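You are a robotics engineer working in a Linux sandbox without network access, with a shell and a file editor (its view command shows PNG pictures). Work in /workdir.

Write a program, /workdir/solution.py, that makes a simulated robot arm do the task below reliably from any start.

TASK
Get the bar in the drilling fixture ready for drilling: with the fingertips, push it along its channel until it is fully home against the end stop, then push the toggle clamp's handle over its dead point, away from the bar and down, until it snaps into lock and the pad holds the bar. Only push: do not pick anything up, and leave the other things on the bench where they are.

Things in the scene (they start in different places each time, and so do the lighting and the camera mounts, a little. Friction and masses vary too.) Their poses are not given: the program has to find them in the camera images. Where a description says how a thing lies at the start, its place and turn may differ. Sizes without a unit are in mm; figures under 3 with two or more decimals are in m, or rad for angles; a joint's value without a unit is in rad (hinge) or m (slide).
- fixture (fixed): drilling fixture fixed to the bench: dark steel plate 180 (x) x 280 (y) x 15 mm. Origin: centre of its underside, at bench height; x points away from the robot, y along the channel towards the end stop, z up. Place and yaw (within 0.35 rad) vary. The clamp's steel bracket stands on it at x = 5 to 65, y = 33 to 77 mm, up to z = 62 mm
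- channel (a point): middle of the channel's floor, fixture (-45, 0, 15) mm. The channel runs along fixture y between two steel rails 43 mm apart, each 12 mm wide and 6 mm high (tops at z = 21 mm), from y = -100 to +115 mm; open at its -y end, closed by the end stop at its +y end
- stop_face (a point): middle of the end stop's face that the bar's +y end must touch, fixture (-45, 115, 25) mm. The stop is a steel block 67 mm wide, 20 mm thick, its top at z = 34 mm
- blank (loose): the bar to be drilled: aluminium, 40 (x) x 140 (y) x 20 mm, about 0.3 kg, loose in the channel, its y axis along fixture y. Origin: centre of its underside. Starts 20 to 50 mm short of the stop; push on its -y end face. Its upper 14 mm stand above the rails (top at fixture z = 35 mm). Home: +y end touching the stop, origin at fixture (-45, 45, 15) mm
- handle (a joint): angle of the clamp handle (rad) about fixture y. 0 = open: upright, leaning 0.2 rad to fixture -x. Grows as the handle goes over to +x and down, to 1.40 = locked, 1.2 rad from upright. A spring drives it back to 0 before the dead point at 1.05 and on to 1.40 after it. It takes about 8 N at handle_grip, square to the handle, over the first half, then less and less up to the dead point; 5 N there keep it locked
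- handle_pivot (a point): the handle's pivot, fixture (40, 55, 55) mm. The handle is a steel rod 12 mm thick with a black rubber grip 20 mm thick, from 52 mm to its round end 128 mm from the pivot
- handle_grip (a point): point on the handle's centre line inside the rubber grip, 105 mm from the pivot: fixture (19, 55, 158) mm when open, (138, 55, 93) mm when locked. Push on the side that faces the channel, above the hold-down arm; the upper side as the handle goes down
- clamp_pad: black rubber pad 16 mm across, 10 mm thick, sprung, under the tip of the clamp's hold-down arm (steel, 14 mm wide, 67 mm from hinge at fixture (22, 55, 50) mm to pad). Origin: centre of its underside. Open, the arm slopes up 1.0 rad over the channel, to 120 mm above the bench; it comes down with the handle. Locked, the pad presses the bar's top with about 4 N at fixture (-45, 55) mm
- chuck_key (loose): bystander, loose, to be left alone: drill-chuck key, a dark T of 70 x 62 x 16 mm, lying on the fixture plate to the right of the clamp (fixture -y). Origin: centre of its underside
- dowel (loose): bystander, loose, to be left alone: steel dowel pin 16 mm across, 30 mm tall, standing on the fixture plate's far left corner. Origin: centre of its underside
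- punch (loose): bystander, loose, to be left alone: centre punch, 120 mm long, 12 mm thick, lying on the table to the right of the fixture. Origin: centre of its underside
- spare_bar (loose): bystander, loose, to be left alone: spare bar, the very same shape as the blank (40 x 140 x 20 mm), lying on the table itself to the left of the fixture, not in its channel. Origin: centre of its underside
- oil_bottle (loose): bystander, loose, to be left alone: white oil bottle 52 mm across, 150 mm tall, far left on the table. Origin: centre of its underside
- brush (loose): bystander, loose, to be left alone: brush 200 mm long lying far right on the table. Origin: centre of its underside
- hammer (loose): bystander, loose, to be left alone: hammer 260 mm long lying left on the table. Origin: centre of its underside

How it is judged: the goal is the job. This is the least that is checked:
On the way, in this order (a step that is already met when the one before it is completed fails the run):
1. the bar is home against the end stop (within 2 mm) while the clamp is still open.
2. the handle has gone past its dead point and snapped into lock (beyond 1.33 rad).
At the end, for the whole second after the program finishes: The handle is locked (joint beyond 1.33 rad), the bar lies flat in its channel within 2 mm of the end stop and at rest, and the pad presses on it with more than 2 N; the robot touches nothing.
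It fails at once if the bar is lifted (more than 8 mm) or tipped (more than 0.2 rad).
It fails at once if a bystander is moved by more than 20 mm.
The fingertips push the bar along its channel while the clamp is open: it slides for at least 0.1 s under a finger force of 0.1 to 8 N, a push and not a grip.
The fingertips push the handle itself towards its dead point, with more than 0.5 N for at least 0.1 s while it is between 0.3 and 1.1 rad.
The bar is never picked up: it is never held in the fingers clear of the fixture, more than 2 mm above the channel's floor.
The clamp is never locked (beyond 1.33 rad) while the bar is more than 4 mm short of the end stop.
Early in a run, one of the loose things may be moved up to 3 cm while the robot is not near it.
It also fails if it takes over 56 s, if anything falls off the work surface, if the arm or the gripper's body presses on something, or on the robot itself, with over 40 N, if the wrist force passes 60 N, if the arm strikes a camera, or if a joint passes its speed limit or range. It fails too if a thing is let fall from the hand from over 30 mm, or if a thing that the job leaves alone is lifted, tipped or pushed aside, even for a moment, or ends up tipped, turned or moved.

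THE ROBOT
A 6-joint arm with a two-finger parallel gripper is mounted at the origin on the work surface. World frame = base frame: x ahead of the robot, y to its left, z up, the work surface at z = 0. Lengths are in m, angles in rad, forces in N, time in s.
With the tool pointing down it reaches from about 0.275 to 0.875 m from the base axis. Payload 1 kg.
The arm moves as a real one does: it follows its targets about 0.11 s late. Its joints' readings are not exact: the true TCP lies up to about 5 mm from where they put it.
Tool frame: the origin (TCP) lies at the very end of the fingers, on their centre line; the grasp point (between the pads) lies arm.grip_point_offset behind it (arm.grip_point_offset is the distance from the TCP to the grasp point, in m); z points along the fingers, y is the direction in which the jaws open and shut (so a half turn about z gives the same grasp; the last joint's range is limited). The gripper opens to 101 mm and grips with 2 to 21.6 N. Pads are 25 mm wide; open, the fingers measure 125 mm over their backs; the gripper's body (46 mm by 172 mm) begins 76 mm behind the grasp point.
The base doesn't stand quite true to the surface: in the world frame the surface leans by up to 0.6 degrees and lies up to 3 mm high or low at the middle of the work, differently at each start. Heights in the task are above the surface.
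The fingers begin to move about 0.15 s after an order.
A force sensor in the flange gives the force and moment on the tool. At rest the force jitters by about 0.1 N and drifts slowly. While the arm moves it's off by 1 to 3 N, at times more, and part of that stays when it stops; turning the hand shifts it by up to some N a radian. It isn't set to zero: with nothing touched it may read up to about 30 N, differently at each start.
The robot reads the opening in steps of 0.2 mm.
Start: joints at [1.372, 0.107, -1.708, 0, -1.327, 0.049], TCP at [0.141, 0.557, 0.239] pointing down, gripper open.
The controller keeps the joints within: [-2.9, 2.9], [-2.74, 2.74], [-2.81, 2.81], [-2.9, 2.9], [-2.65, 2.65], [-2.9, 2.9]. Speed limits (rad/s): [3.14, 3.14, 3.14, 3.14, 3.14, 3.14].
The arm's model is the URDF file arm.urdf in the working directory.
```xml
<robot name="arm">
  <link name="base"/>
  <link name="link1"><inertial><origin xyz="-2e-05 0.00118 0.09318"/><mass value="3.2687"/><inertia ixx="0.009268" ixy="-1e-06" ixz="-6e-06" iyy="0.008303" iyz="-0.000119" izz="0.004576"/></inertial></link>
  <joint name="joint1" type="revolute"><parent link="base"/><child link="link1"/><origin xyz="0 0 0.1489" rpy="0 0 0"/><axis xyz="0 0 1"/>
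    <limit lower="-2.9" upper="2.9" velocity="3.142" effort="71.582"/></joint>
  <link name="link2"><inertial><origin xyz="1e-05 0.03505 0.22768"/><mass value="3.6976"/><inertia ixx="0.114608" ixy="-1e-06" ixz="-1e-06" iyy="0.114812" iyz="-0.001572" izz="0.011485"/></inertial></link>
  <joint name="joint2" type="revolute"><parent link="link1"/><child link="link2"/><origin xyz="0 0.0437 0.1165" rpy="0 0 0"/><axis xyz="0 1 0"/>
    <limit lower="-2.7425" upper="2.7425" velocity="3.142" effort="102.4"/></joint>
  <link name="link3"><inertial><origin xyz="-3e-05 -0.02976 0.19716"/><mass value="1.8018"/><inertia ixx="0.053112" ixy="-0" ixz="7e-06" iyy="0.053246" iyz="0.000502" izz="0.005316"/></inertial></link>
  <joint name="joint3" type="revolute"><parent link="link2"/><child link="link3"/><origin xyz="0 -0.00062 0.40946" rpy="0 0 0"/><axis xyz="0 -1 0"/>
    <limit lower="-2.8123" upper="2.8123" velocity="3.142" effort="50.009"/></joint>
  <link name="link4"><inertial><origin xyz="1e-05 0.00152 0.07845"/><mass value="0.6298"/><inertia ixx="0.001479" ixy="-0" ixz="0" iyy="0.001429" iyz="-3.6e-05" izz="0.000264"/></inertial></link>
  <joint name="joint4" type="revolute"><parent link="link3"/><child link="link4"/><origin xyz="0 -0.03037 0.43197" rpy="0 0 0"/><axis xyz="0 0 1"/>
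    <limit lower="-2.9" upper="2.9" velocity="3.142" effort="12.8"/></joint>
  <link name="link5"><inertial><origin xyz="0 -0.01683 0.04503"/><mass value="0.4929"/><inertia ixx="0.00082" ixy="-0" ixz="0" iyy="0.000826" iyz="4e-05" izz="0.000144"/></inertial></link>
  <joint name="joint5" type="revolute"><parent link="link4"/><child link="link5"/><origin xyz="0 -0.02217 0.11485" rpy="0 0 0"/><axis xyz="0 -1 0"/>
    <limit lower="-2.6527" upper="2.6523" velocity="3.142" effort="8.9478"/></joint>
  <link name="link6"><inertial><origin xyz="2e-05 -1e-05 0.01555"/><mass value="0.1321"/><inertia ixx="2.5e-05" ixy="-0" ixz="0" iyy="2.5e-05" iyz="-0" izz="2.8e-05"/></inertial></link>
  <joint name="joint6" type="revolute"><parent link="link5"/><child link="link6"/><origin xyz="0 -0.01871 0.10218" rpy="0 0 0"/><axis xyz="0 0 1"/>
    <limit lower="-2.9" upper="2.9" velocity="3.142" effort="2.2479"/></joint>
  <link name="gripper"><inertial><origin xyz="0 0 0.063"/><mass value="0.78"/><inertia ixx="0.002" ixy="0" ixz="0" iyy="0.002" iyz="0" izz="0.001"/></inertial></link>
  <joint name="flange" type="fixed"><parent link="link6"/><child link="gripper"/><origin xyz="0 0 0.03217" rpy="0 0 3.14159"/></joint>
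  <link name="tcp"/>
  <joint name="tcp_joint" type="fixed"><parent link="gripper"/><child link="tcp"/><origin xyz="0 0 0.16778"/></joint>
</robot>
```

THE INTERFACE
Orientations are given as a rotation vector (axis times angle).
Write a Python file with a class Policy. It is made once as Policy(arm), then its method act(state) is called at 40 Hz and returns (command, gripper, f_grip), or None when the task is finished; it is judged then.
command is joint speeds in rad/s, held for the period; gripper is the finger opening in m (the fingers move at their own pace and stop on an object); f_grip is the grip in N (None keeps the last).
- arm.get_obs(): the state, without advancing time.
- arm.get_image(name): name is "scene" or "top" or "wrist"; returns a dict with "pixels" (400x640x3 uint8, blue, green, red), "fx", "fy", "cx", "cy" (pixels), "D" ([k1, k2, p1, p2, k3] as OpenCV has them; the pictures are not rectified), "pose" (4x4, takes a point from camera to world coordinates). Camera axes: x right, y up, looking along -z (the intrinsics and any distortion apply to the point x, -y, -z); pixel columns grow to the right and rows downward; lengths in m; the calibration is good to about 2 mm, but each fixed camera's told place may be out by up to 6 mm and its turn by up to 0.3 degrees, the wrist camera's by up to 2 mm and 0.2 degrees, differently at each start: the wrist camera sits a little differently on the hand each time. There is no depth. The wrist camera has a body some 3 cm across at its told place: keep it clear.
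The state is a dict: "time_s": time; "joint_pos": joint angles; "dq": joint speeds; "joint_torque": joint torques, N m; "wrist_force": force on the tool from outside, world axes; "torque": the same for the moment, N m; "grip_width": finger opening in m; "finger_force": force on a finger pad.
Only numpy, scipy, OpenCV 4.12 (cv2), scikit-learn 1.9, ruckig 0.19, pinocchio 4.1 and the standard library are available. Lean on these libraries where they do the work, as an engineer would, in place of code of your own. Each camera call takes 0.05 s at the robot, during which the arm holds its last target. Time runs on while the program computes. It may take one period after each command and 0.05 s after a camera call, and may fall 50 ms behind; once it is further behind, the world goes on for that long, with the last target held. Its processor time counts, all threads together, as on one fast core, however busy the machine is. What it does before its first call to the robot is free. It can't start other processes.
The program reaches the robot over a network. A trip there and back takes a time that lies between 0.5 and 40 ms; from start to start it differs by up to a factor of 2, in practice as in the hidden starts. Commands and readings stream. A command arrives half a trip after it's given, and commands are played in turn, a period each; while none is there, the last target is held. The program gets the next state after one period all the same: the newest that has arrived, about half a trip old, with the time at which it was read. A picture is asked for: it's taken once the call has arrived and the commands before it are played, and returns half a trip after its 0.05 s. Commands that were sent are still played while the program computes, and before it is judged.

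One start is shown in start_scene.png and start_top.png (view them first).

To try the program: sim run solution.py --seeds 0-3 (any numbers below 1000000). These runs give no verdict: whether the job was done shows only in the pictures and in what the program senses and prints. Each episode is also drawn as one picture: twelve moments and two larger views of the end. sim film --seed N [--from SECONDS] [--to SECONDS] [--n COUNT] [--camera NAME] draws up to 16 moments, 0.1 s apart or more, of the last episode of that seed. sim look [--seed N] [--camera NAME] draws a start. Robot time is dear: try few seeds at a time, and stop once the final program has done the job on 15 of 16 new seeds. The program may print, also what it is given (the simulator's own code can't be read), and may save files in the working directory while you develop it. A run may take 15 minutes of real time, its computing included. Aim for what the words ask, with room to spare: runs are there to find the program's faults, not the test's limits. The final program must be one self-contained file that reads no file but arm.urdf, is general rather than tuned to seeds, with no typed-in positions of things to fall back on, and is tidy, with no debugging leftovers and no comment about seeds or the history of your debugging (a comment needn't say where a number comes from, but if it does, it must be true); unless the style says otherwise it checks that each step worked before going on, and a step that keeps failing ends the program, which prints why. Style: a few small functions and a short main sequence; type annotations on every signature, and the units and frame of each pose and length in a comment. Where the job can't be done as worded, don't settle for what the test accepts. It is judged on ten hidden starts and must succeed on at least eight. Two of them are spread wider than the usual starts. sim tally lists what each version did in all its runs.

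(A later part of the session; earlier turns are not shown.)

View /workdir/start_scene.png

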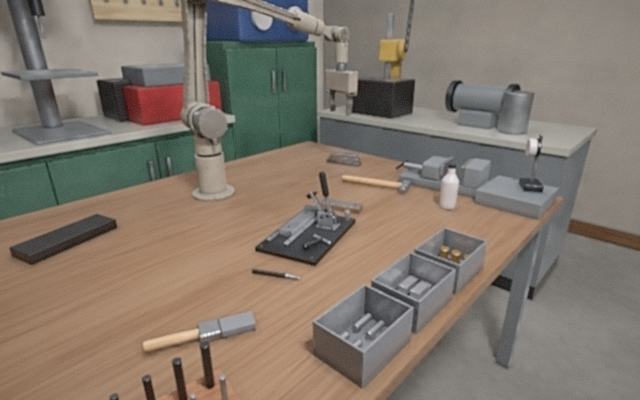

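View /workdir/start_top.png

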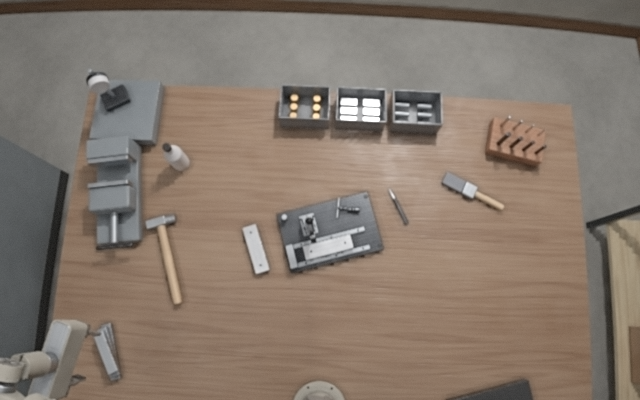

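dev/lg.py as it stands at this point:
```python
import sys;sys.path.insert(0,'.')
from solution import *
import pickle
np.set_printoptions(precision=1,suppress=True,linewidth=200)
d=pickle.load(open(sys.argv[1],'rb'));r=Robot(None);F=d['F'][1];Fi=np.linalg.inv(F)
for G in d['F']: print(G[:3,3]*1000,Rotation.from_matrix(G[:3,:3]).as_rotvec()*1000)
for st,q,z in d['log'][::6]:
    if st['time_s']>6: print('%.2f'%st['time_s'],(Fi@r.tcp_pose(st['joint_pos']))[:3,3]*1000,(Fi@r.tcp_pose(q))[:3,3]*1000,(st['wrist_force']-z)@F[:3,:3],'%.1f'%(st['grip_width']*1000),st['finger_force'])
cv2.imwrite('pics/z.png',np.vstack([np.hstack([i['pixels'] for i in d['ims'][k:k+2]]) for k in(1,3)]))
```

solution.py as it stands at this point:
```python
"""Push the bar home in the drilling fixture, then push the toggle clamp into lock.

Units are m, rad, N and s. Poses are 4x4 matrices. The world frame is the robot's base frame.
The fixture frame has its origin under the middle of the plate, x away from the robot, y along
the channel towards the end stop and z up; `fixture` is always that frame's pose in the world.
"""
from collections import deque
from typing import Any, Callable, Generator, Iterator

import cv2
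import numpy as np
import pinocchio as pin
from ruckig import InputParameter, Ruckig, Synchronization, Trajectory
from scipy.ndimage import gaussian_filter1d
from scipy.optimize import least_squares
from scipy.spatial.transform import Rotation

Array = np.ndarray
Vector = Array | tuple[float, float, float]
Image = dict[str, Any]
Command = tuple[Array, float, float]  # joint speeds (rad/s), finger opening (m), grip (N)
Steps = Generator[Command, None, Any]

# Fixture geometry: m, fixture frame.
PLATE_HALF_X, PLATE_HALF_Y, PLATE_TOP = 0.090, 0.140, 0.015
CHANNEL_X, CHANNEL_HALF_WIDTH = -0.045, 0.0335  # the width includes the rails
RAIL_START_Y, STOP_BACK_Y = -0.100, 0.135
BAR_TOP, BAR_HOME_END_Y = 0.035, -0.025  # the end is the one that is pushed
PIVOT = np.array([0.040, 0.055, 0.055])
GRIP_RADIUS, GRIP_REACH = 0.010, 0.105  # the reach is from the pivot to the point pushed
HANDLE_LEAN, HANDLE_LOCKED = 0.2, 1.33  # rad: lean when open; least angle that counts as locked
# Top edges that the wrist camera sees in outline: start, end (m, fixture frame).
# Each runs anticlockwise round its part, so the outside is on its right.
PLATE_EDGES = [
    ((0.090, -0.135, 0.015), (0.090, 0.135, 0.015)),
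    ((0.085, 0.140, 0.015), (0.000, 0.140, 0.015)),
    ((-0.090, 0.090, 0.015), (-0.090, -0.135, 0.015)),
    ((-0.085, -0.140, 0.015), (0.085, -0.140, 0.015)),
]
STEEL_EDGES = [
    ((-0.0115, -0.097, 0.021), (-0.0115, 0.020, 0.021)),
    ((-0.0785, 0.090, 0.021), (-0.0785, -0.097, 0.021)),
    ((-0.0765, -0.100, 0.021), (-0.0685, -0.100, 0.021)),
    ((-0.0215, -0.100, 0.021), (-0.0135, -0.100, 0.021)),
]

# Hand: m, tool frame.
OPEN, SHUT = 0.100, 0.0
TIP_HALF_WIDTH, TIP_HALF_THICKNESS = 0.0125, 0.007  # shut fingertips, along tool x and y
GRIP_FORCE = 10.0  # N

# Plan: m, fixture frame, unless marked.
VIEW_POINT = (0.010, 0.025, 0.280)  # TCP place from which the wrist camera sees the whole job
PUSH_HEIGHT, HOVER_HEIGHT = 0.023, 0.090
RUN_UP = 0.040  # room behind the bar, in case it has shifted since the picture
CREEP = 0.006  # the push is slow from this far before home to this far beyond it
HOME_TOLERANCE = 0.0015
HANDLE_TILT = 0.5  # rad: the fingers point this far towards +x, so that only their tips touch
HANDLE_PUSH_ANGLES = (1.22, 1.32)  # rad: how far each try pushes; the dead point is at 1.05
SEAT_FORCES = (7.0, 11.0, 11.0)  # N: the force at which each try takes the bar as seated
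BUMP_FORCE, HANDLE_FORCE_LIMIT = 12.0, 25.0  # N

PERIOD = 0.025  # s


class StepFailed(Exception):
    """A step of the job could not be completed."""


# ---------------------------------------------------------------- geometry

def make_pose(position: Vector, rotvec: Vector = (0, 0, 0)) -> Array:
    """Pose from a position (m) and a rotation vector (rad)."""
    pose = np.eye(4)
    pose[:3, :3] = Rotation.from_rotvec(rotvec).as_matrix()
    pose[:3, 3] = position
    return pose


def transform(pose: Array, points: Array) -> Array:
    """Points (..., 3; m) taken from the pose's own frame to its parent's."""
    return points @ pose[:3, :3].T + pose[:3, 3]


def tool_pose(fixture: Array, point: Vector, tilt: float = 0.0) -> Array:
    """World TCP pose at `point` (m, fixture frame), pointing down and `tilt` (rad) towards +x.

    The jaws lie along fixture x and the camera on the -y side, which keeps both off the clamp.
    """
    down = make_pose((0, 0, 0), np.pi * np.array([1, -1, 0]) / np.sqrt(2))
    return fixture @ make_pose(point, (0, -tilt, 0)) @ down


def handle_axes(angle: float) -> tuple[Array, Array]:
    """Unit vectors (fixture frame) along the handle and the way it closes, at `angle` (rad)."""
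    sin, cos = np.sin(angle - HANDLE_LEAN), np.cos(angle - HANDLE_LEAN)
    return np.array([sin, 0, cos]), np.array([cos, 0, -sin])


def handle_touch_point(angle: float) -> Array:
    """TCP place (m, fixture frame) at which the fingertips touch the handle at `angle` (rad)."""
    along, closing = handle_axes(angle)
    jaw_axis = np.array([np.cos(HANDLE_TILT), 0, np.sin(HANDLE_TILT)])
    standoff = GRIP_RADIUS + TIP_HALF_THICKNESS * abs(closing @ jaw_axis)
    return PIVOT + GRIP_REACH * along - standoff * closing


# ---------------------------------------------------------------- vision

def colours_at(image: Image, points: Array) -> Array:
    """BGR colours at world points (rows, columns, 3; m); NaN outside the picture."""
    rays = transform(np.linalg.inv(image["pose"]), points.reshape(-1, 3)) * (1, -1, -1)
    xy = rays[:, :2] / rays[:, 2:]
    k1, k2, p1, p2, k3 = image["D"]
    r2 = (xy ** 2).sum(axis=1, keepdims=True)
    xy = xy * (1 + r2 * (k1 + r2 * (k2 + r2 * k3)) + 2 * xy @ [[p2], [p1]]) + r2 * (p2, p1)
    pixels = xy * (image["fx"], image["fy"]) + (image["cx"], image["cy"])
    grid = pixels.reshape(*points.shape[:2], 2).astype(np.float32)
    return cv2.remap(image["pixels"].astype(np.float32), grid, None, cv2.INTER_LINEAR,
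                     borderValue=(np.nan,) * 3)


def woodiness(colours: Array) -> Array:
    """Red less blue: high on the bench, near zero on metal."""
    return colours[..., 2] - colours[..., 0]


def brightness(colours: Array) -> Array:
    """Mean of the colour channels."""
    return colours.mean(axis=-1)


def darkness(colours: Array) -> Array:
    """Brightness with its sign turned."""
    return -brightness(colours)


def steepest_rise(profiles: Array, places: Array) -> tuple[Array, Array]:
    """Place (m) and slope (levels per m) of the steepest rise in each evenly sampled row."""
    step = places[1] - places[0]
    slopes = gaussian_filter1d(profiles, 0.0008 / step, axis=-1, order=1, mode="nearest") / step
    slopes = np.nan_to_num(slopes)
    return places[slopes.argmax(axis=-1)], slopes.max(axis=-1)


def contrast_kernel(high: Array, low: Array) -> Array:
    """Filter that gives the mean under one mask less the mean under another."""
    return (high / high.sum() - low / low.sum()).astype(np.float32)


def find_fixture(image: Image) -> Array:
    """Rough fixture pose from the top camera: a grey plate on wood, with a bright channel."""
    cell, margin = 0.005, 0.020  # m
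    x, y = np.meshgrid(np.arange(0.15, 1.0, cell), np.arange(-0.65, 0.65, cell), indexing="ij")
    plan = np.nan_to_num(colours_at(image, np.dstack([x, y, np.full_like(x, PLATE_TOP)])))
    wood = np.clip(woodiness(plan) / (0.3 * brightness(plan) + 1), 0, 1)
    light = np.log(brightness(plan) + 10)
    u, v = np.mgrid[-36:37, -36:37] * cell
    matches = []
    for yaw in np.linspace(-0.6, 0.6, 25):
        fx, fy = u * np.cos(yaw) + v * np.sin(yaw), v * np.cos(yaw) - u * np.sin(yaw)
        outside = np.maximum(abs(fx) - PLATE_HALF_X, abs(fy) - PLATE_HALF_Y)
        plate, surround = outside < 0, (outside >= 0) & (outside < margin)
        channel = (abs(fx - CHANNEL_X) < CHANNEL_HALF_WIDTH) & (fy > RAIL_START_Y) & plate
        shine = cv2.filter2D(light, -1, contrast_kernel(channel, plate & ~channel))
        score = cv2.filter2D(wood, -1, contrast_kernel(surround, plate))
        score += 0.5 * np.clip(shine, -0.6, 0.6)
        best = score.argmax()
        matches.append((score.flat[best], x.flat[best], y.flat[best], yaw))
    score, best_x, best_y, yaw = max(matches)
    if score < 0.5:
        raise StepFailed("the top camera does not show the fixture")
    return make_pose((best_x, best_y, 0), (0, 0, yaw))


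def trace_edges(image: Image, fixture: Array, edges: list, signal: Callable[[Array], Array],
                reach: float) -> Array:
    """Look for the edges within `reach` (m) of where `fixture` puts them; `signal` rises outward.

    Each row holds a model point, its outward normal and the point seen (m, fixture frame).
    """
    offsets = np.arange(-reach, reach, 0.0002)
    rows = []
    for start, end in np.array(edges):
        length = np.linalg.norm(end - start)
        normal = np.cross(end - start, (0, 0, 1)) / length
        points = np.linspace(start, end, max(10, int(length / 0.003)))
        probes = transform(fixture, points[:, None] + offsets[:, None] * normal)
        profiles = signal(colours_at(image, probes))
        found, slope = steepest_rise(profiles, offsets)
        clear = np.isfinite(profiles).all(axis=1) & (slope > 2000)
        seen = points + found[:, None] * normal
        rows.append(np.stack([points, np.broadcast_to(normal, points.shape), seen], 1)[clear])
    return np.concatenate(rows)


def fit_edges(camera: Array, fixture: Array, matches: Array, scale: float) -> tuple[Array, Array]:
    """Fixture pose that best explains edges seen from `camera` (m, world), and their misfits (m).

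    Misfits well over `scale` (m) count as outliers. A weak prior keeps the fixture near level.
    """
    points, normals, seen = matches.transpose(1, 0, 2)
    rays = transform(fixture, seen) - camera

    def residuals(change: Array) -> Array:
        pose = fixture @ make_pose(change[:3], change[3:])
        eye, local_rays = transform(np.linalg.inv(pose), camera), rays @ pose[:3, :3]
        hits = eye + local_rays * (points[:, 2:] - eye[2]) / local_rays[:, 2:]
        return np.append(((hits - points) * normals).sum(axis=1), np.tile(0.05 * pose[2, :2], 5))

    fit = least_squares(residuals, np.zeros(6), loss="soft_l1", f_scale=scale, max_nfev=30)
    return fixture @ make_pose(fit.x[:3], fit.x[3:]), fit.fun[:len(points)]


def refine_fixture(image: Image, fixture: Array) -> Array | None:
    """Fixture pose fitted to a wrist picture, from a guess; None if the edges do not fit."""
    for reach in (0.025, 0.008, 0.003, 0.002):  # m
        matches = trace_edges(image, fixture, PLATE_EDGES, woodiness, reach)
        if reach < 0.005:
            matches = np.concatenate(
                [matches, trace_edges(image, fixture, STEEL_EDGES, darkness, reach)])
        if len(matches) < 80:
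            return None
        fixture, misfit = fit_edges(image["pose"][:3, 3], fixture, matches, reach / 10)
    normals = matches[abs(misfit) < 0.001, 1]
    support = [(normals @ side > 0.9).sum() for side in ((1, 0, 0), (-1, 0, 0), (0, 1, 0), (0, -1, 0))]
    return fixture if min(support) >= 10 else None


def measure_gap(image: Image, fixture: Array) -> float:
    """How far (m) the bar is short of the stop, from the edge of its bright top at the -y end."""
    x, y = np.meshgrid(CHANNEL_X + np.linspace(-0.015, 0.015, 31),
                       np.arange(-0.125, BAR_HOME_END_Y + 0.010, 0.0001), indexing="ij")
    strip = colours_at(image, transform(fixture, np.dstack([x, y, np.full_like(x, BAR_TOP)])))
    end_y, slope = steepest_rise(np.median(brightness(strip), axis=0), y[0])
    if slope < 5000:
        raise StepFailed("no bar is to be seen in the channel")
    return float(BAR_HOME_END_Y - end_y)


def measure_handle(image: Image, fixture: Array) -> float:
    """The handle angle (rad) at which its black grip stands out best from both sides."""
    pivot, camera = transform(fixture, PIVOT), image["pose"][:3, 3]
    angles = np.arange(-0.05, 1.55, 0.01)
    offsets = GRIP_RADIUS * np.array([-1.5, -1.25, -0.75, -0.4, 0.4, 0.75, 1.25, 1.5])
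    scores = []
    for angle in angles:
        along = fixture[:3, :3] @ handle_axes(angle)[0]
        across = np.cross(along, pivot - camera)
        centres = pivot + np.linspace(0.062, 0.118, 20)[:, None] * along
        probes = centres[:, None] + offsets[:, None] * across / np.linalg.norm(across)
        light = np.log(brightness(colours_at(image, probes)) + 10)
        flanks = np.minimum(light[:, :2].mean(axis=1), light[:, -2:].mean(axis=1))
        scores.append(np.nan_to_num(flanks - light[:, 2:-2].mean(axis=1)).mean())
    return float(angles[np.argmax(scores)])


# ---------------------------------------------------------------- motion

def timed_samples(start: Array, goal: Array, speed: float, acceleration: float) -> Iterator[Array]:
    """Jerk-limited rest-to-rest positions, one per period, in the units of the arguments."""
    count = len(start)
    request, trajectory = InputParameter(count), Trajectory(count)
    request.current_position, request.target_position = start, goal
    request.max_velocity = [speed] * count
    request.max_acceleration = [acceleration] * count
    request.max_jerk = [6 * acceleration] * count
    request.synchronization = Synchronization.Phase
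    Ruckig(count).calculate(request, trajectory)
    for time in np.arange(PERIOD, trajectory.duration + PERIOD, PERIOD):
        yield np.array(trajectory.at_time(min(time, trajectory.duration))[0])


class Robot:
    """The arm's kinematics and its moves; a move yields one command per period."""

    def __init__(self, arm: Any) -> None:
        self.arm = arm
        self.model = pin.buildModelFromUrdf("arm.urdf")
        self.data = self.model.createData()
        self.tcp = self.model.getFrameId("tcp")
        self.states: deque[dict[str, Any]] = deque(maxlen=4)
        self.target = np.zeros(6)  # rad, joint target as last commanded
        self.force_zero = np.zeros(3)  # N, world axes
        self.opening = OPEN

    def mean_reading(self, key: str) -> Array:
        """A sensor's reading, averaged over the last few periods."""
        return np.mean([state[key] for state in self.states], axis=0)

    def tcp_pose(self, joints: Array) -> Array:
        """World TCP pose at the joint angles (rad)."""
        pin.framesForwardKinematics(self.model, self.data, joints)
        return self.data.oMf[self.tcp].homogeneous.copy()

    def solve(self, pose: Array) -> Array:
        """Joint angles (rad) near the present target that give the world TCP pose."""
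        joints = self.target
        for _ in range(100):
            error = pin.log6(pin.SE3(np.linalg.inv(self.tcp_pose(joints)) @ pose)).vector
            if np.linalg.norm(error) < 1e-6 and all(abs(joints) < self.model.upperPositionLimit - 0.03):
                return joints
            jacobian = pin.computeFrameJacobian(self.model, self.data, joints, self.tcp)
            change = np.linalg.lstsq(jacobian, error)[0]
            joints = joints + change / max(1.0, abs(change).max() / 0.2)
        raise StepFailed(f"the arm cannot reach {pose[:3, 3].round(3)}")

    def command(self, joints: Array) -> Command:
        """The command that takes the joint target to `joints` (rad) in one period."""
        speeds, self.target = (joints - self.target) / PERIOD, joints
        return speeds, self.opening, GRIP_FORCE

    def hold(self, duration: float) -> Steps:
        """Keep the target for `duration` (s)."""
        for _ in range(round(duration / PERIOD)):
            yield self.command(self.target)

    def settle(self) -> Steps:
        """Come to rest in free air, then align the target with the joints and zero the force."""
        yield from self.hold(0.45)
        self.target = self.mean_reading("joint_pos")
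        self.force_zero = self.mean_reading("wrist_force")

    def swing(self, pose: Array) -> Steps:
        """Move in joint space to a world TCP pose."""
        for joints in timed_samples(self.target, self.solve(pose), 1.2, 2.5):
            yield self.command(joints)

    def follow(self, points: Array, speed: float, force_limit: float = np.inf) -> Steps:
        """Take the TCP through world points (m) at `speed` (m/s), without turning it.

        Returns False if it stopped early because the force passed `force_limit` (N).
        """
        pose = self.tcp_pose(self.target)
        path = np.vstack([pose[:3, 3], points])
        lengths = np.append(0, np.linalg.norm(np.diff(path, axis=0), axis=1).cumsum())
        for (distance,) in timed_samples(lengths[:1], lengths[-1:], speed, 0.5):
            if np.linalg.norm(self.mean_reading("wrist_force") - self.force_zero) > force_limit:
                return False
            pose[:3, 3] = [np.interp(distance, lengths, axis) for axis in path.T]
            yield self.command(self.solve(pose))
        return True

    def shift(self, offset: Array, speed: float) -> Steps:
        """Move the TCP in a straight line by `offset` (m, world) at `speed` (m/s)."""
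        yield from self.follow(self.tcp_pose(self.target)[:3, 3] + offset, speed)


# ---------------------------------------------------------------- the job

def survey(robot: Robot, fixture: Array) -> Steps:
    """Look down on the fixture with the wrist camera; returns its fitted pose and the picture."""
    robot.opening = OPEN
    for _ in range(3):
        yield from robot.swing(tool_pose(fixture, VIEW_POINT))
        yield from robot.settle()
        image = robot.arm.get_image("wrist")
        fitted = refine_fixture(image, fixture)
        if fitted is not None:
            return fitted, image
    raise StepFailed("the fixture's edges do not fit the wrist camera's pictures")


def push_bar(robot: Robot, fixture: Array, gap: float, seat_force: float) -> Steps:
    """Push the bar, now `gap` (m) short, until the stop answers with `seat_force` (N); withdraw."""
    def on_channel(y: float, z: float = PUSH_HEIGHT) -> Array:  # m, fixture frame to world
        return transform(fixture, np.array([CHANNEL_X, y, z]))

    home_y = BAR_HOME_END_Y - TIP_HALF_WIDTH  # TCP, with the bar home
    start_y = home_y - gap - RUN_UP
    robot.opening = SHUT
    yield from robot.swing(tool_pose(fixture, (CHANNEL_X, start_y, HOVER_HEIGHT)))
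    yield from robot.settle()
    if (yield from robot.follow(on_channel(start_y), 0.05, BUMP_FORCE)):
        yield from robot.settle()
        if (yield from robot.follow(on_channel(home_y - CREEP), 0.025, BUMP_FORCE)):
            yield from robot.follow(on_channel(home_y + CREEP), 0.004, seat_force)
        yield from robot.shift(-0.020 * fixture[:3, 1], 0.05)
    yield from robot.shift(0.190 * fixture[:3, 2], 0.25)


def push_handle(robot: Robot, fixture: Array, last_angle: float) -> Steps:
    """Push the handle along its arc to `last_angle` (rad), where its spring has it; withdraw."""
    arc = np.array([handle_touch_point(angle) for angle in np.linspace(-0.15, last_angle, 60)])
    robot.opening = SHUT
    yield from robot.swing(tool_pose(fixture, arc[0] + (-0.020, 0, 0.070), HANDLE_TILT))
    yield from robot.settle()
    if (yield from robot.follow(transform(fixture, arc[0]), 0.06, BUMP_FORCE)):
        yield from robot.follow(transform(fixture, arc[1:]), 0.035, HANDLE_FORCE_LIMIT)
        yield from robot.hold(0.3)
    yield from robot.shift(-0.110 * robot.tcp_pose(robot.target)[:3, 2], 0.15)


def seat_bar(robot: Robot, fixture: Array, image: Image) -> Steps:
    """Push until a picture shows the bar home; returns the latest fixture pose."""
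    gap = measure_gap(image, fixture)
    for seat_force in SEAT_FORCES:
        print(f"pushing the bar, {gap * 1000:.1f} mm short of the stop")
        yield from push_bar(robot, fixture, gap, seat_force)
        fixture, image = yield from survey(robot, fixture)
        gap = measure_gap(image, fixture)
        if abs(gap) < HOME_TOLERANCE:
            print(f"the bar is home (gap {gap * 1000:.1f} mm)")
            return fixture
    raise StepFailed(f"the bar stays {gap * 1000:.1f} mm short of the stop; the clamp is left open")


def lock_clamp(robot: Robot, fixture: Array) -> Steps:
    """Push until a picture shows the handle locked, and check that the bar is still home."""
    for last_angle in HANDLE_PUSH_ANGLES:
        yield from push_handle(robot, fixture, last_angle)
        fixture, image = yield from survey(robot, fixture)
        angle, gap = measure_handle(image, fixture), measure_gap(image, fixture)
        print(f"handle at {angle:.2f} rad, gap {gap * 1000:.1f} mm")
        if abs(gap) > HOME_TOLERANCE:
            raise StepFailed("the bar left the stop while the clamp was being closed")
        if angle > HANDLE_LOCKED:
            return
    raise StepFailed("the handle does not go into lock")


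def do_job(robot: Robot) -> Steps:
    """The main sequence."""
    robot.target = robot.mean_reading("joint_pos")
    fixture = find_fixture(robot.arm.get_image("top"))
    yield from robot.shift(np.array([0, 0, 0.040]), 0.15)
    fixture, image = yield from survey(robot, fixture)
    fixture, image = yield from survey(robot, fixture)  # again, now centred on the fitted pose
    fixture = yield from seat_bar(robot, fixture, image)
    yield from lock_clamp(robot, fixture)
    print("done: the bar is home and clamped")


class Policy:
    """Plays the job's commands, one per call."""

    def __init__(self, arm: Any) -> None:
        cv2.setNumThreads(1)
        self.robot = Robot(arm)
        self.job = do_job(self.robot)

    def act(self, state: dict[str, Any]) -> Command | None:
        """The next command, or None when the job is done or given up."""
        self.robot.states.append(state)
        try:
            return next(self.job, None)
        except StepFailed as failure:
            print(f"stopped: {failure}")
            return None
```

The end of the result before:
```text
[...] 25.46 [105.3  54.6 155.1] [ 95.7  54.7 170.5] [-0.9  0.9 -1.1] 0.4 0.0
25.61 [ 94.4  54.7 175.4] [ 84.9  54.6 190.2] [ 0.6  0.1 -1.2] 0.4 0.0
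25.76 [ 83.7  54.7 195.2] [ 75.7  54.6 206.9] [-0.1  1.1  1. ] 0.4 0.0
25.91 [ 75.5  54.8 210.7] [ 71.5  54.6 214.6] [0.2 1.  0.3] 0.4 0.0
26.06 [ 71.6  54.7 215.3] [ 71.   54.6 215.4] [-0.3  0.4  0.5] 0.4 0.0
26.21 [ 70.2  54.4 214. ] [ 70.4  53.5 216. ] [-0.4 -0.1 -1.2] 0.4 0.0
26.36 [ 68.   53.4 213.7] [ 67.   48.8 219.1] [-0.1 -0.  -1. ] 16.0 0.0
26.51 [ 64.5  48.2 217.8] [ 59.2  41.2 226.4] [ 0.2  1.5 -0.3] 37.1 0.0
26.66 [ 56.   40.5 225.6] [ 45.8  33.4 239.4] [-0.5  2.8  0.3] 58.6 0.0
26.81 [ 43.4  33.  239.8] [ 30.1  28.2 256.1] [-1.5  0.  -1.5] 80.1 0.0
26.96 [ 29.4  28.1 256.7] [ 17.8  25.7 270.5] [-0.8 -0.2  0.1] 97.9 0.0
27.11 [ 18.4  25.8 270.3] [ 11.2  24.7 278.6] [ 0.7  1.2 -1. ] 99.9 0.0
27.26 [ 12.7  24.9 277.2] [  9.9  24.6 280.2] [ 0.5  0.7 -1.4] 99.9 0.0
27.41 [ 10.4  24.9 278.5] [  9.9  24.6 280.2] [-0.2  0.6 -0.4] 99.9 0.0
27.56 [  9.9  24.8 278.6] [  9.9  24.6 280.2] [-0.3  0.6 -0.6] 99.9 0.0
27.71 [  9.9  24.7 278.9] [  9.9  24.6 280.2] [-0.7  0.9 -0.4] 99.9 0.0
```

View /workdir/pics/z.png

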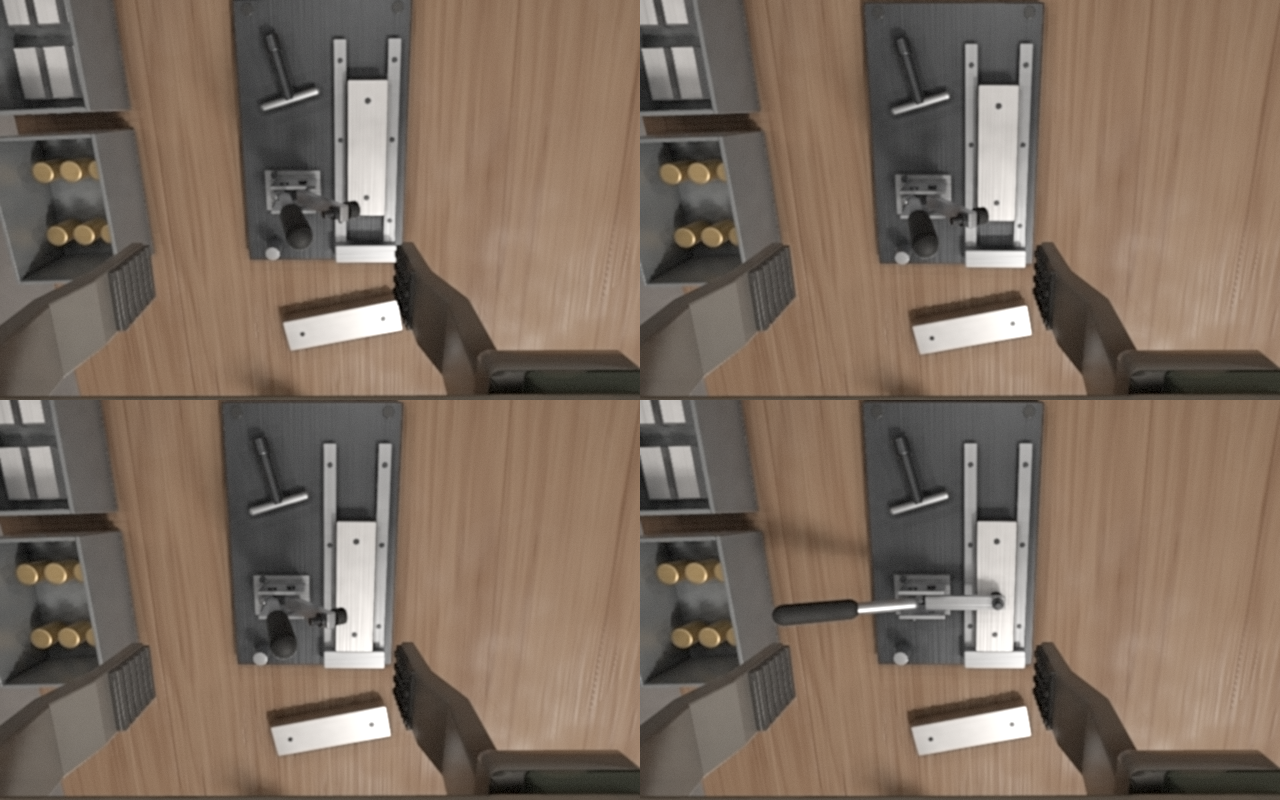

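```bash
cd /workdir; python - <<'E'
s=open('solution.py').read()
s=s.replace("CREEP = 0.006  # the push is slow from this far before home to this far beyond it","CREEP, OVERTRAVEL = 0.006, 0.012  # the push is slow from this far before home to this far past it")
s=s.replace("home_y + CREEP","home_y + OVERTRAVEL").replace("(7.0, 11.0, 11.0)","(7.0, 11.0)")
open('solution.py','w').write(s)
E
cat > dev/t2.py <<'E'
import sys;sys.path.insert(0,'.')
from solution import *
import pickle,glob,itertools
np.set_printoptions(precision=2,suppress=True,linewidth=200)
for x,y,yaw in itertools.product((.40,.5,.76),(-.35,0,.35),(-.5,.5)):
    r=Robot(None);r.target=np.array([1.372,.107,-1.708,0,-1.327,.049]);F=make_pose((x,y,0),(0,0,yaw))
    def job():
        yield from r.shift(np.array([0,0,.04]),.15)
        yield from r.swing(tool_pose(F,VIEW_POINT));yield from push_bar(r,F,.05,7)
        yield from r.swing(tool_pose(F,VIEW_POINT));yield from push_handle(r,F,1.32);yield from r.swing(tool_pose(F,VIEW_POINT))
    Q=[];V=[];r.states.append(dict(joint_pos=r.target,wrist_force=np.zeros(3)))
    try:
        for c in job(): r.states.append(dict(joint_pos=r.target,wrist_force=np.zeros(3)));Q.append(r.target);V.append(c[0])
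        print(x,y,yaw,np.min(Q,0),np.max(Q,0),np.abs(V).max().round(2),len(Q)*.025)
    except StepFailed as e: print(x,y,yaw,e)
rng=np.random.default_rng(0)
for f in sorted(glob.glob('data/r_*')):
    d=pickle.load(open(f,'rb'));E=[]
    for k in range(40):
        G=refine_fixture(d['ims'][1],d['F'][0]@make_pose((*rng.uniform(-.022,.022,2),rng.uniform(-.008,.008)),(0,0,rng.uniform(-.06,.06))))
        E.append(np.nan if G is None else np.linalg.norm(G[:3,3]-d['F'][0][:3,3])*1000)
    print(np.sort(E)[-8:])
E
python dev/t2.py
```

```bash
cd /workdir; cat solution.py dev/logtail.py > dev/logged.py; sim run dev/logged.py --seeds 4-8 | grep -v drawn
```

```text
0.4 -0.35 -0.5 the arm cannot reach [ 0.42 -0.33  0.28]
0.4 -0.35 0.5 [-1.01 -0.18 -2.12 -0.   -1.4  -0.14] [ 1.37  0.47 -1.65  0.59 -0.91  0.44] 1.2 28.175
0.4 0 -0.5 the arm cannot reach [0.42 0.02 0.28]
0.4 0 0.5 [-0.24 -0.92 -2.6  -0.   -1.45  0.05] [ 1.37  0.11 -1.65  0.3  -0.58  1.21] 1.2 27.625
0.4 0.35 -0.5 the arm cannot reach [0.42 0.37 0.28]
0.4 0.35 0.5 [ 0.53 -0.35 -2.29 -0.39 -1.4   0.05] [ 1.37  0.17 -1.65  0.   -0.54  2.34] 1.2 28.200000000000003
0.5 -0.35 -0.5 the arm cannot reach [ 0.52 -0.33  0.28]
0.5 -0.35 0.5 [-0.84 -0.03 -1.97 -0.   -1.41 -0.  ] [ 1.37  0.62 -1.45  0.57 -0.88  0.54] 1.2 28.0
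0.5 0 -0.5 the arm cannot reach [0.52 0.02 0.28]
0.5 0 0.5 [-0.2  -0.54 -2.38 -0.   -1.4   0.05] [ 1.37  0.26 -1.65  0.35 -0.56  1.18] 1.2 27.525000000000002
0.5 0.35 -0.5 the arm cannot reach [0.52 0.37 0.28]
0.5 0.35 0.5 [ 0.44 -0.17 -2.13 -0.28 -1.42  0.05] [ 1.37  0.33 -1.52  0.   -0.55  2.09] 1.2 28.25
0.76 -0.35 -0.5 the arm cannot reach [ 0.78 -0.33  0.28]
0.76 -0.35 0.5 [-0.56  0.09 -1.71 -0.   -1.6   0.05] [ 1.37  1.19 -0.5   0.51 -0.96  0.7 ] 1.2 27.85
0.76 0 -0.5 the arm cannot reach [0.78 0.02 0.28]
0.76 0 0.5 [-0.13  0.09 -1.75 -0.   -1.51  0.05] [ 1.37  0.8  -1.09  0.36 -0.71  1.14] 1.2 27.575000000000003
0.76 0.35 -0.5 the arm cannot reach [0.78 0.37 0.28]
0.76 0.35 0.5 [ 0.3   0.09 -1.71 -0.03 -1.64  0.05] [ 1.37  0.85 -0.68  0.   -0.65  1.63] 1.2 28.450000000000003
[0.02 0.02 0.02 0.02 0.02 0.03 0.03 0.05]
[0.04 0.05 0.05 0.05 0.05 0.06 0.06 0.06]
```

```text
seed 4: ran (2.13 s)
  peaks (forces smoothed over 0.04 s; joint_speed as a share of its limit): {'wrist_N': 1.16, 'joint_speed': 0.06}
  printed:
    stopped: the arm cannot reach [ 0.577 -0.069  0.28 ]
    data/r_1799216210548.pkl
seed 5: ran (2.19 s, 0.07 s of it while the program computed)
  peaks (forces smoothed over 0.04 s; joint_speed as a share of its limit): {'wrist_N': 0.9, 'joint_speed': 0.06}
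  printed:
    stopped: the arm cannot reach [0.661 0.077 0.28 ]
    data/r_1799216210843.pkl
seed 6: ran (29.21 s, 0.1 s of it while the program computed)
  peaks (forces smoothed over 0.04 s; joint_speed as a share of its limit): {'wrist_N': 9.54, 'joint_speed': 0.38}
  printed:
    pushing the bar, 46.2 mm short of the stop
    the bar is home (gap -0.3 mm)
    handle at 1.37 rad, gap -0.5 mm
    done: the bar is home and clamped
    data/r_1799216233811.pkl
seed 7: ran (29.28 s)
  peaks (forces smoothed over 0.04 s; joint_speed as a share of its limit): {'wrist_N': 9.25, 'joint_speed': 0.38}
  printed:
    pushing the bar, 23.4 mm short of the stop
    the bar is home (gap -0.4 mm)
    handle at 1.35 rad, gap -0.3 mm
    done: the bar is home and clamped
    data/r_1799216233998.pkl
seed 8: ran (28.98 s, 0.05 s of it while the program computed)
  peaks (forces smoothed over 0.04 s; joint_speed as a share of its limit): {'wrist_N': 10.17, 'joint_speed': 0.38}
  printed:
    pushing the bar, 40.3 mm short of the stop
    the bar is home (gap -0.2 mm)
    handle at 1.35 rad, gap -0.4 mm
    done: the bar is home and clamped
    data/r_1799216235920.pkl
5 run
```

```bash
cd /workdir; python - <<'E'
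s=open('solution.py').read()
a=s.index("    def solve(");b=s.index("    def hold(")
s=s[:a]+'''    def solve(self, pose: Array) -> Array:
        """Joint angles (rad) that give the world TCP pose, with the last within half a turn of 0."""
        joints = self.target
        for _ in range(100):
            reached = self.tcp_pose(joints)
            error = np.append(pose[:3, 3] - reached[:3, 3], pin.log3(pose[:3, :3] @ reached[:3, :3].T))
            if np.linalg.norm(error) < 1e-6:
                return np.append(joints[:5], (joints[5] + np.pi) % (2 * np.pi) - np.pi)
            jacobian = pin.computeFrameJacobian(self.model, self.data, joints, self.tcp,
                                                pin.LOCAL_WORLD_ALIGNED)
            change = np.linalg.lstsq(jacobian, error)[0]
            joints = joints + change / max(1.0, abs(change).max() / 0.2)
        raise StepFailed(f"the arm cannot reach {pose[:3, 3].round(3)}")

    def command(self, joints: Array) -> Command:
        """The command that takes the joint target to `joints` (rad) in one period."""
        speeds = (joints - self.target) / PERIOD
        if any(abs(joints) > self.model.upperPositionLimit - 0.02) or any(abs(speeds) > SPEED_LIMIT):
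            raise StepFailed("the next move would take a joint past its range or speed")
        self.target = joints
        return speeds, self.opening, GRIP_FORCE

'''+s[b:]
s=s.replace("PERIOD = 0.025  # s\n","PERIOD = 0.025  # s\nSPEED_LIMIT = 2.5  # rad/s\nWRIST_TURN_LIMIT = 2.65  # rad: leaves the last joint room to follow the handle\n")
s=s.replace('''    robot.opening = SHUT
    yield from robot.swing(tool_pose(fixture, arc[0] + (-0.020, 0, 0.070), HANDLE_TILT))
''','''    ready = tool_pose(fixture, arc[0] + (-0.020, 0, 0.070), HANDLE_TILT)
    if abs(robot.solve(ready)[5]) > WRIST_TURN_LIMIT:
        ready = ready @ make_pose((0, 0, 0), (0, 0, np.pi))  # push with the other finger
    robot.opening = SHUT
    yield from robot.swing(ready)
''')
open('solution.py','w').write(s)
E
sed -i 's/(.40,.5,.76),(-.35,0,.35),(-.5,.5)/(.42,.5,.76),(-.33,0,.2,.33),(-.45,0,.45)/; /^rng/,$d' dev/t2.py; python dev/t2.py
cat > dev/t3.py <<'E'
import sys;sys.path.insert(0,'.')
from solution import *
import pickle,glob
np.set_printoptions(precision=2,suppress=True,linewidth=200)
T=[]
for f in sorted(glob.glob('data/r_*')):
    d=pickle.load(open(f,'rb'))
    if len(d['F'])<4: continue
    F=d['F'][-1];im=d['ims'][-1]
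    print(f,F[:3,3],Rotation.from_matrix(F[:3,:3]).as_rotvec()*1000,max(l[1][5] for l in d['log']),[round(measure_handle(i,G),3) for i,G in zip(d['ims'][1:],d['F'])])
    al=F[:3,:3]@handle_axes(1.4)[0];p=transform(F,PIVOT);ac=np.cross(al,p-im['pose'][:3,3]);ac/=np.linalg.norm(ac)
    r,o=np.meshgrid(np.arange(0,.15,.00025),np.arange(-.025,.025,.00025))
    c=np.nan_to_num(colours_at(im,p+r[...,None]*al+o[...,None]*ac)).astype(np.uint8)
    c[[60,140],::4]=(0,255,0);c[::4,[208,512]]=(0,255,0);T.append(c)
if len(T)%3: T+=[T[0]*0]*(3-len(T)%3)
cv2.imwrite('pics/z.png',np.vstack([np.hstack(T[i:i+3]) for i in range(0,len(T),3)]))
E
python dev/t3.py
```

View /workdir/pics/z.png

```text
0.42 -0.33 -0.45 [-0.87 -0.45 -2.33 -0.   -1.4   0.05] [ 1.37  0.25 -1.65  0.07 -0.5   1.47] 1.2 28.225
0.42 -0.33 0 [-0.84 -0.39 -2.27 -0.   -1.4   0.05] [ 1.37  0.37 -1.65  0.47 -0.63  1.01] 1.2 27.975
0.42 -0.33 0.45 [-0.93 -0.22 -2.15 -0.   -1.4  -0.03] [ 1.37  0.46 -1.65  0.58 -0.86  0.55] 1.2 28.075000000000003
0.42 0 -0.45 [-0.2  -0.57 -2.47 -0.52 -1.42 -0.63] [ 1.37  0.11 -1.65  0.   -0.61  2.13] 1.2 31.900000000000002
0.42 0 0 [-0.26 -0.8  -2.57 -0.21 -1.43  0.05] [ 1.37  0.11 -1.65  0.   -0.5   2.  ] 1.2 27.975
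0.42 0 0.45 [-0.24 -0.85 -2.57 -0.   -1.44  0.05] [ 1.37  0.11 -1.65  0.26 -0.55  1.25] 1.2 27.625
0.42 0.2 -0.45 [ 0.4  -0.36 -2.46 -0.62 -1.41 -0.18] [ 1.37  0.11 -1.65  0.   -0.78  2.58] 1.2 32.300000000000004
0.42 0.2 0 [ 0.26 -0.44 -2.38 -0.52 -1.41 -0.65] [ 1.37  0.11 -1.65  0.   -0.6   2.11] 1.2 31.900000000000002
0.42 0.2 0.45 [ 0.21 -0.64 -2.47 -0.2  -1.41  0.05] [ 1.37  0.11 -1.65  0.   -0.49  1.95] 1.2 28.0
0.42 0.33 -0.45 [ 0.7  -0.18 -2.32 -0.61 -1.4  -0.02] [ 1.37  0.27 -1.65  0.   -0.88  2.8 ] 1.2 32.6
0.42 0.33 0 [ 0.56 -0.15 -2.25 -0.58 -1.4  -0.43] [ 1.37  0.23 -1.65  0.   -0.69  2.31] 1.2 32.15
0.42 0.33 0.45 [ 0.48 -0.34 -2.29 -0.39 -1.4   0.05] [ 1.37  0.18 -1.65  0.   -0.54  2.33] 1.2 28.200000000000003
0.5 -0.33 -0.45 [-0.76 -0.25 -2.17 -0.01 -1.41  0.05] [ 1.37  0.36 -1.57  0.   -0.52  1.58] 1.2 28.3
0.5 -0.33 0 [-0.74 -0.23 -2.14 -0.   -1.41  0.05] [ 1.37  0.48 -1.6   0.43 -0.62  1.08] 1.2 27.925
0.5 -0.33 0.45 [-0.8  -0.09 -2.02 -0.   -1.4   0.05] [ 1.37  0.58 -1.51  0.56 -0.83  0.62] 1.2 27.950000000000003
0.5 0 -0.45 [-0.16 -0.34 -2.3  -0.52 -1.4   0.05] [ 1.37  0.13 -1.65  0.   -0.6   2.71] 1.2 28.425
0.5 0 0 [-0.21 -0.52 -2.4  -0.19 -1.4   0.05] [ 1.37  0.12 -1.65  0.   -0.49  1.94] 1.2 28.025000000000002
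0.5 0 0.45 [-0.2  -0.55 -2.39 -0.   -1.4   0.05] [ 1.37  0.25 -1.65  0.3  -0.55  1.23] 1.2 27.575000000000003
0.5 0.2 -0.45 [ 0.32 -0.13 -2.27 -0.6  -1.4  -0.27] [ 1.37  0.26 -1.65  0.   -0.77  2.49] 1.2 32.325
0.5 0.2 0 [ 0.22 -0.26 -2.23 -0.49 -1.4   0.05] [ 1.37  0.21 -1.65  0.   -0.58  2.59] 1.2 28.375
0.5 0.2 0.45 [ 0.18 -0.41 -2.31 -0.1  -1.4   0.05] [ 1.37  0.22 -1.65  0.   -0.5   1.76] 1.2 28.0
0.5 0.33 -0.45 [ 0.59 -0.   -2.15 -0.59 -1.42 -0.12] [ 1.37  0.41 -1.52  0.   -0.88  2.7 ] 1.2 32.575
0.5 0.33 0 [ 0.48 -0.03 -2.07 -0.55 -1.42 -0.55] [ 1.37  0.36 -1.53  0.   -0.68  2.22] 1.2 32.15
0.5 0.33 0.45 [ 0.41 -0.19 -2.15 -0.3  -1.41  0.05] [ 1.37  0.31 -1.55  0.   -0.54  2.14] 1.2 28.225
0.76 -0.33 -0.45 [-0.53  0.09 -1.71 -0.14 -1.63  0.05] [ 1.37  0.81 -0.71  0.   -0.65  1.83] 1.2 28.675
0.76 -0.33 0 [-0.54  0.09 -1.71 -0.   -1.61  0.05] [ 1.37  0.95 -0.78  0.28 -0.71  1.23] 1.2 28.225
0.76 -0.33 0.45 [-0.52  0.09 -1.71 -0.   -1.59  0.05] [ 1.37  1.12 -0.62  0.5  -0.92  0.77] 1.2 27.825000000000003
0.76 0 -0.45 [-0.1   0.09 -1.71 -0.45 -1.53  0.05] [ 1.37  0.7  -1.    0.   -0.75  2.52] 1.2 28.775000000000002
0.76 0 0 [-0.14  0.09 -1.76 -0.12 -1.52  0.05] [ 1.37  0.65 -1.04  0.   -0.6   1.79] 1.2 28.275000000000002
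0.76 0 0.45 [-0.14  0.09 -1.75 -0.   -1.51  0.05] [ 1.37  0.79 -1.09  0.32 -0.69  1.19] 1.2 27.675
0.76 0.2 -0.45 [ 0.2   0.09 -1.71 -0.51 -1.58 -0.54] [ 1.37  0.8  -0.87  0.   -0.9   2.33] 1.2 32.65
0.76 0.2 0 [ 0.14  0.09 -1.71 -0.33 -1.56  0.05] [ 1.37  0.74 -0.91  0.   -0.68  2.22] 1.2 28.700000000000003
0.76 0.2 0.45 [ 0.12  0.09 -1.71 -0.   -1.55  0.05] [ 1.37  0.77 -0.95  0.09 -0.63  1.45] 1.2 28.05
0.76 0.33 -0.45 [ 0.38  0.09 -1.71 -0.52 -1.66 -0.44] [ 1.37  0.94 -0.63  0.   -1.03  2.49] 1.2 33.050000000000004
0.76 0.33 0 [ 0.31  0.09 -1.71 -0.4  -1.64  0.05] [ 1.37  0.87 -0.67  0.   -0.78  2.41] 1.2 29.05
0.76 0.33 0.45 [ 0.28  0.09 -1.71 -0.06 -1.62  0.05] [ 1.37  0.82 -0.73  0.   -0.65  1.68] 1.2 28.450000000000003
data/r_1799216153828.pkl [0.61 0.02 0.  ] [ -0.19  -3.45 -34.9 ] 2.0064400932970083 [0.0, 0.0, 0.0, 1.4]
data/r_1799216153920.pkl [ 0.5   0.09 -0.  ] [ -4.72   0.21 261.96] 1.7446531628508468 [0.01, 0.01, 0.01, 1.41]
data/r_1799216233811.pkl [ 0.51 -0.12  0.  ] [  4.18   9.   286.33] 1.1537699289137489 [0.02, 0.01, 0.01, 1.37]
data/r_1799216233998.pkl [0.47 0.19 0.  ] [   7.41   12.68 -198.89] 2.8447560081451915 [-0.01, -0.05, -0.05, 1.35]
data/r_1799216235920.pkl [ 0.53 -0.04 -0.  ] [ -3.66  11.85 317.58] 1.2990154844880395 [0.11, 0.11, 0.13, 1.35]
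```

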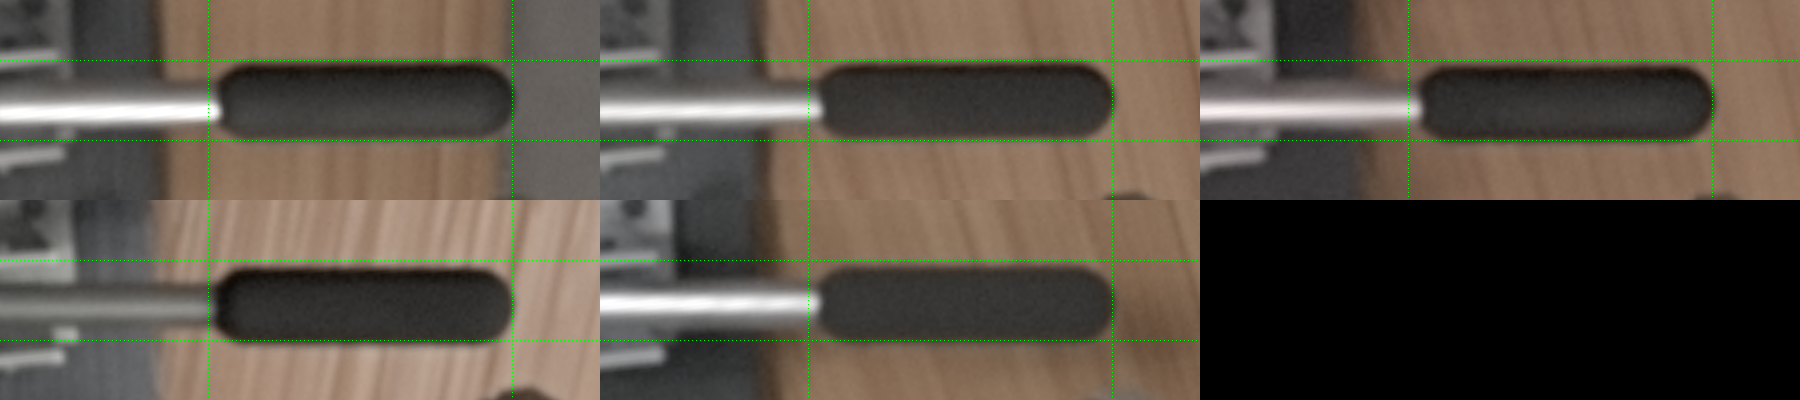

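```bash
cd /workdir; python - <<'E'
s=open('solution.py').read()
s=s.replace("HANDLE_LEAN, HANDLE_LOCKED = 0.2, 1.33  # rad: lean when open; least angle that counts as locked","HANDLE_LEAN, HANDLE_LOCKED = 0.2, 1.40  # rad: lean to -x when open; handle angle when locked")
s=s.replace("HANDLE_TILT = 0.5","LOCK_TOLERANCE = 0.12  # rad: allows for the camera; let go, the handle rests only open or locked\nHANDLE_TILT = 0.5")
s=s.replace("if angle > HANDLE_LOCKED:","if abs(angle - HANDLE_LOCKED) < LOCK_TOLERANCE:")
s=s.replace("-0.110 * robot","-0.120 * robot")
open('solution.py','w').write(s)
E
cat solution.py dev/logtail.py > dev/logged.py; sim run dev/logged.py --seeds 4-5 ; sim run dev/logged.py --seeds 7; sim film --seed 7 --from 16 --to 32 --n 16
```

```text
seed 4: ran (29.42 s, 0.07 s of it while the program computed)
  peaks (forces smoothed over 0.04 s; joint_speed as a share of its limit): {'wrist_N': 10.46, 'joint_speed': 0.38}
  printed:
    pushing the bar, 28.6 mm short of the stop
    the bar is home (gap -0.5 mm)
    handle at 1.36 rad, gap -0.6 mm
    done: the bar is home and clamped
    data/r_1799216362258.pkl
seed 5: ran (29.79 s, 0.16 s of it while the program computed)
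  peaks (forces smoothed over 0.04 s; joint_speed as a share of its limit): {'wrist_N': 9.87, 'joint_speed': 0.38}
  printed:
    pushing the bar, 24.3 mm short of the stop
    the bar is home (gap -0.4 mm)
    handle at 1.39 rad, gap -0.5 mm
    done: the bar is home and clamped
    data/r_1799216361627.pkl
seed 4 drawn, picture: /workdir/pics/film_15_4.png
seed 5 drawn, picture: /workdir/pics/film_15_5.png
2 run
seed 7: ran (32.81 s)
  peaks (forces smoothed over 0.04 s; joint_speed as a share of its limit): {'wrist_N': 9.27, 'joint_speed': 0.38}
  printed:
    pushing the bar, 23.4 mm short of the stop
    the bar is home (gap -0.4 mm)
    handle at 1.34 rad, gap -0.4 mm
    done: the bar is home and clamped
    data/r_1799216394189.pkl
seed 7 drawn, picture: /workdir/pics/film_16_7.png
1 run
picture: /workdir/pics/part_0_7.png
```

View /workdir/pics/part_0_7.png

```bash
cd /workdir; cat > dev/t4.py <<'E'
import sys;sys.path.insert(0,'.')
from solution import *
import pickle,glob
np.set_printoptions(precision=1,suppress=True,linewidth=200)
r=Robot(None)
for f in sorted(glob.glob('data/r_*')):
    d=pickle.load(open(f,'rb'))
    if len(d['F'])<4: continue
    F=d['F'][1];Fi=np.linalg.inv(F)
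    P=np.array([(Fi@r.tcp_pose(l[0]['joint_pos']))[:3,3] for l in d['log']])*1000
    W=np.array([(l[0]['wrist_force']-l[2])@F[:3,:3] for l in d['log']]);ff=np.array([l[0]['finger_force'] for l in d['log']])
    low=P[:,2]<30;i=np.where(low)[0][P[low,1].argmax()]
    h=np.where((ff>.1)&(P[:,2]>100))[0];j=h[-1]
    sl=low&(P[:,1]<-42)&(ff>.05)
    print(f[-9:],'seat',P[i],'Fy',W[low,1].min().round(1),'slide ff',np.median(ff[sl]).round(2),ff[sl].max().round(2),'touch',P[h[0]],'release angle %.2f'%(np.arctan2(P[j,0]-40,P[j,2]-55)+.2+.1),'side F',W[h,1].mean().round(1))
E
python dev/t4.py
```

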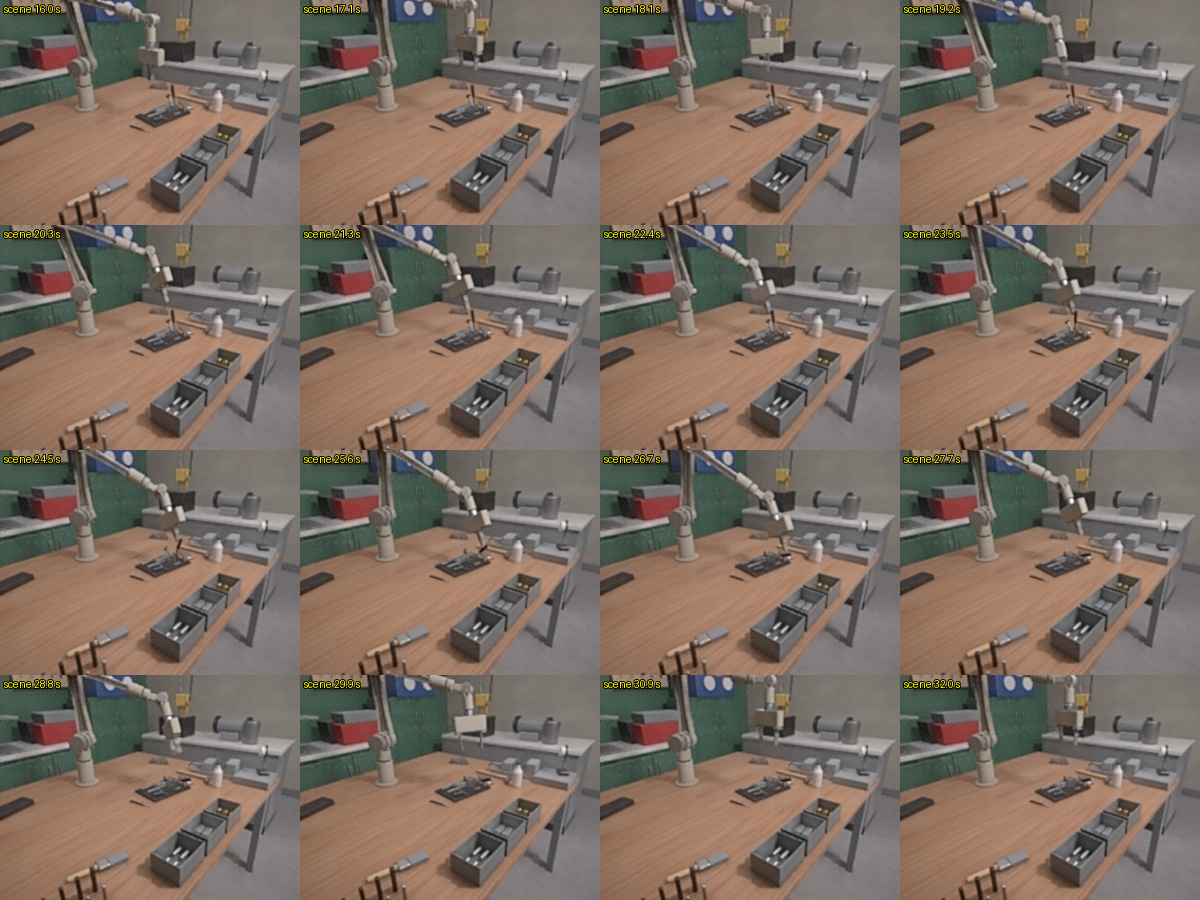

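```text
53828.pkl seat [-45.2 -36.6  23. ] Fy -7.9 slide ff 0.24 0.39 touch [  3.5  54.7 154.5] release angle 0.99 side F 0.8
53920.pkl seat [-44.9 -36.5  23.1] Fy -7.6 slide ff 0.24 0.31 touch [  3.4  55.2 154. ] release angle 0.99 side F 0.2
33811.pkl seat [-45.2 -36.3  22.9] Fy -7.4 slide ff 0.23 0.27 touch [  4.3  55.1 154.6] release angle 1.00 side F -0.6
33998.pkl seat [-45.2 -35.9  23. ] Fy -7.1 slide ff 0.19 0.31 touch [  1.2  54.4 153.7] release angle 0.95 side F 0.2
35920.pkl seat [-44.4 -36.3  23.9] Fy -7.4 slide ff 0.22 0.64 touch [  2.5  55.4 153.6] release angle 0.97 side F -0.4
61627.pkl seat [-44.7 -33.8  23. ] Fy -7.8 slide ff 0.17 0.24 touch [  5.   54.7 154.5] release angle 0.99 side F -0.2
62258.pkl seat [-45.2 -35.1  23. ] Fy -7.8 slide ff 0.2 0.33 touch [  3.8  55.4 154.4] release angle 0.97 side F 0.6
94189.pkl seat [-45.2 -35.9  23.1] Fy -7.0 slide ff 0.2 0.44 touch [  0.7  54.6 153.6] release angle 0.94 side F 0.2
```

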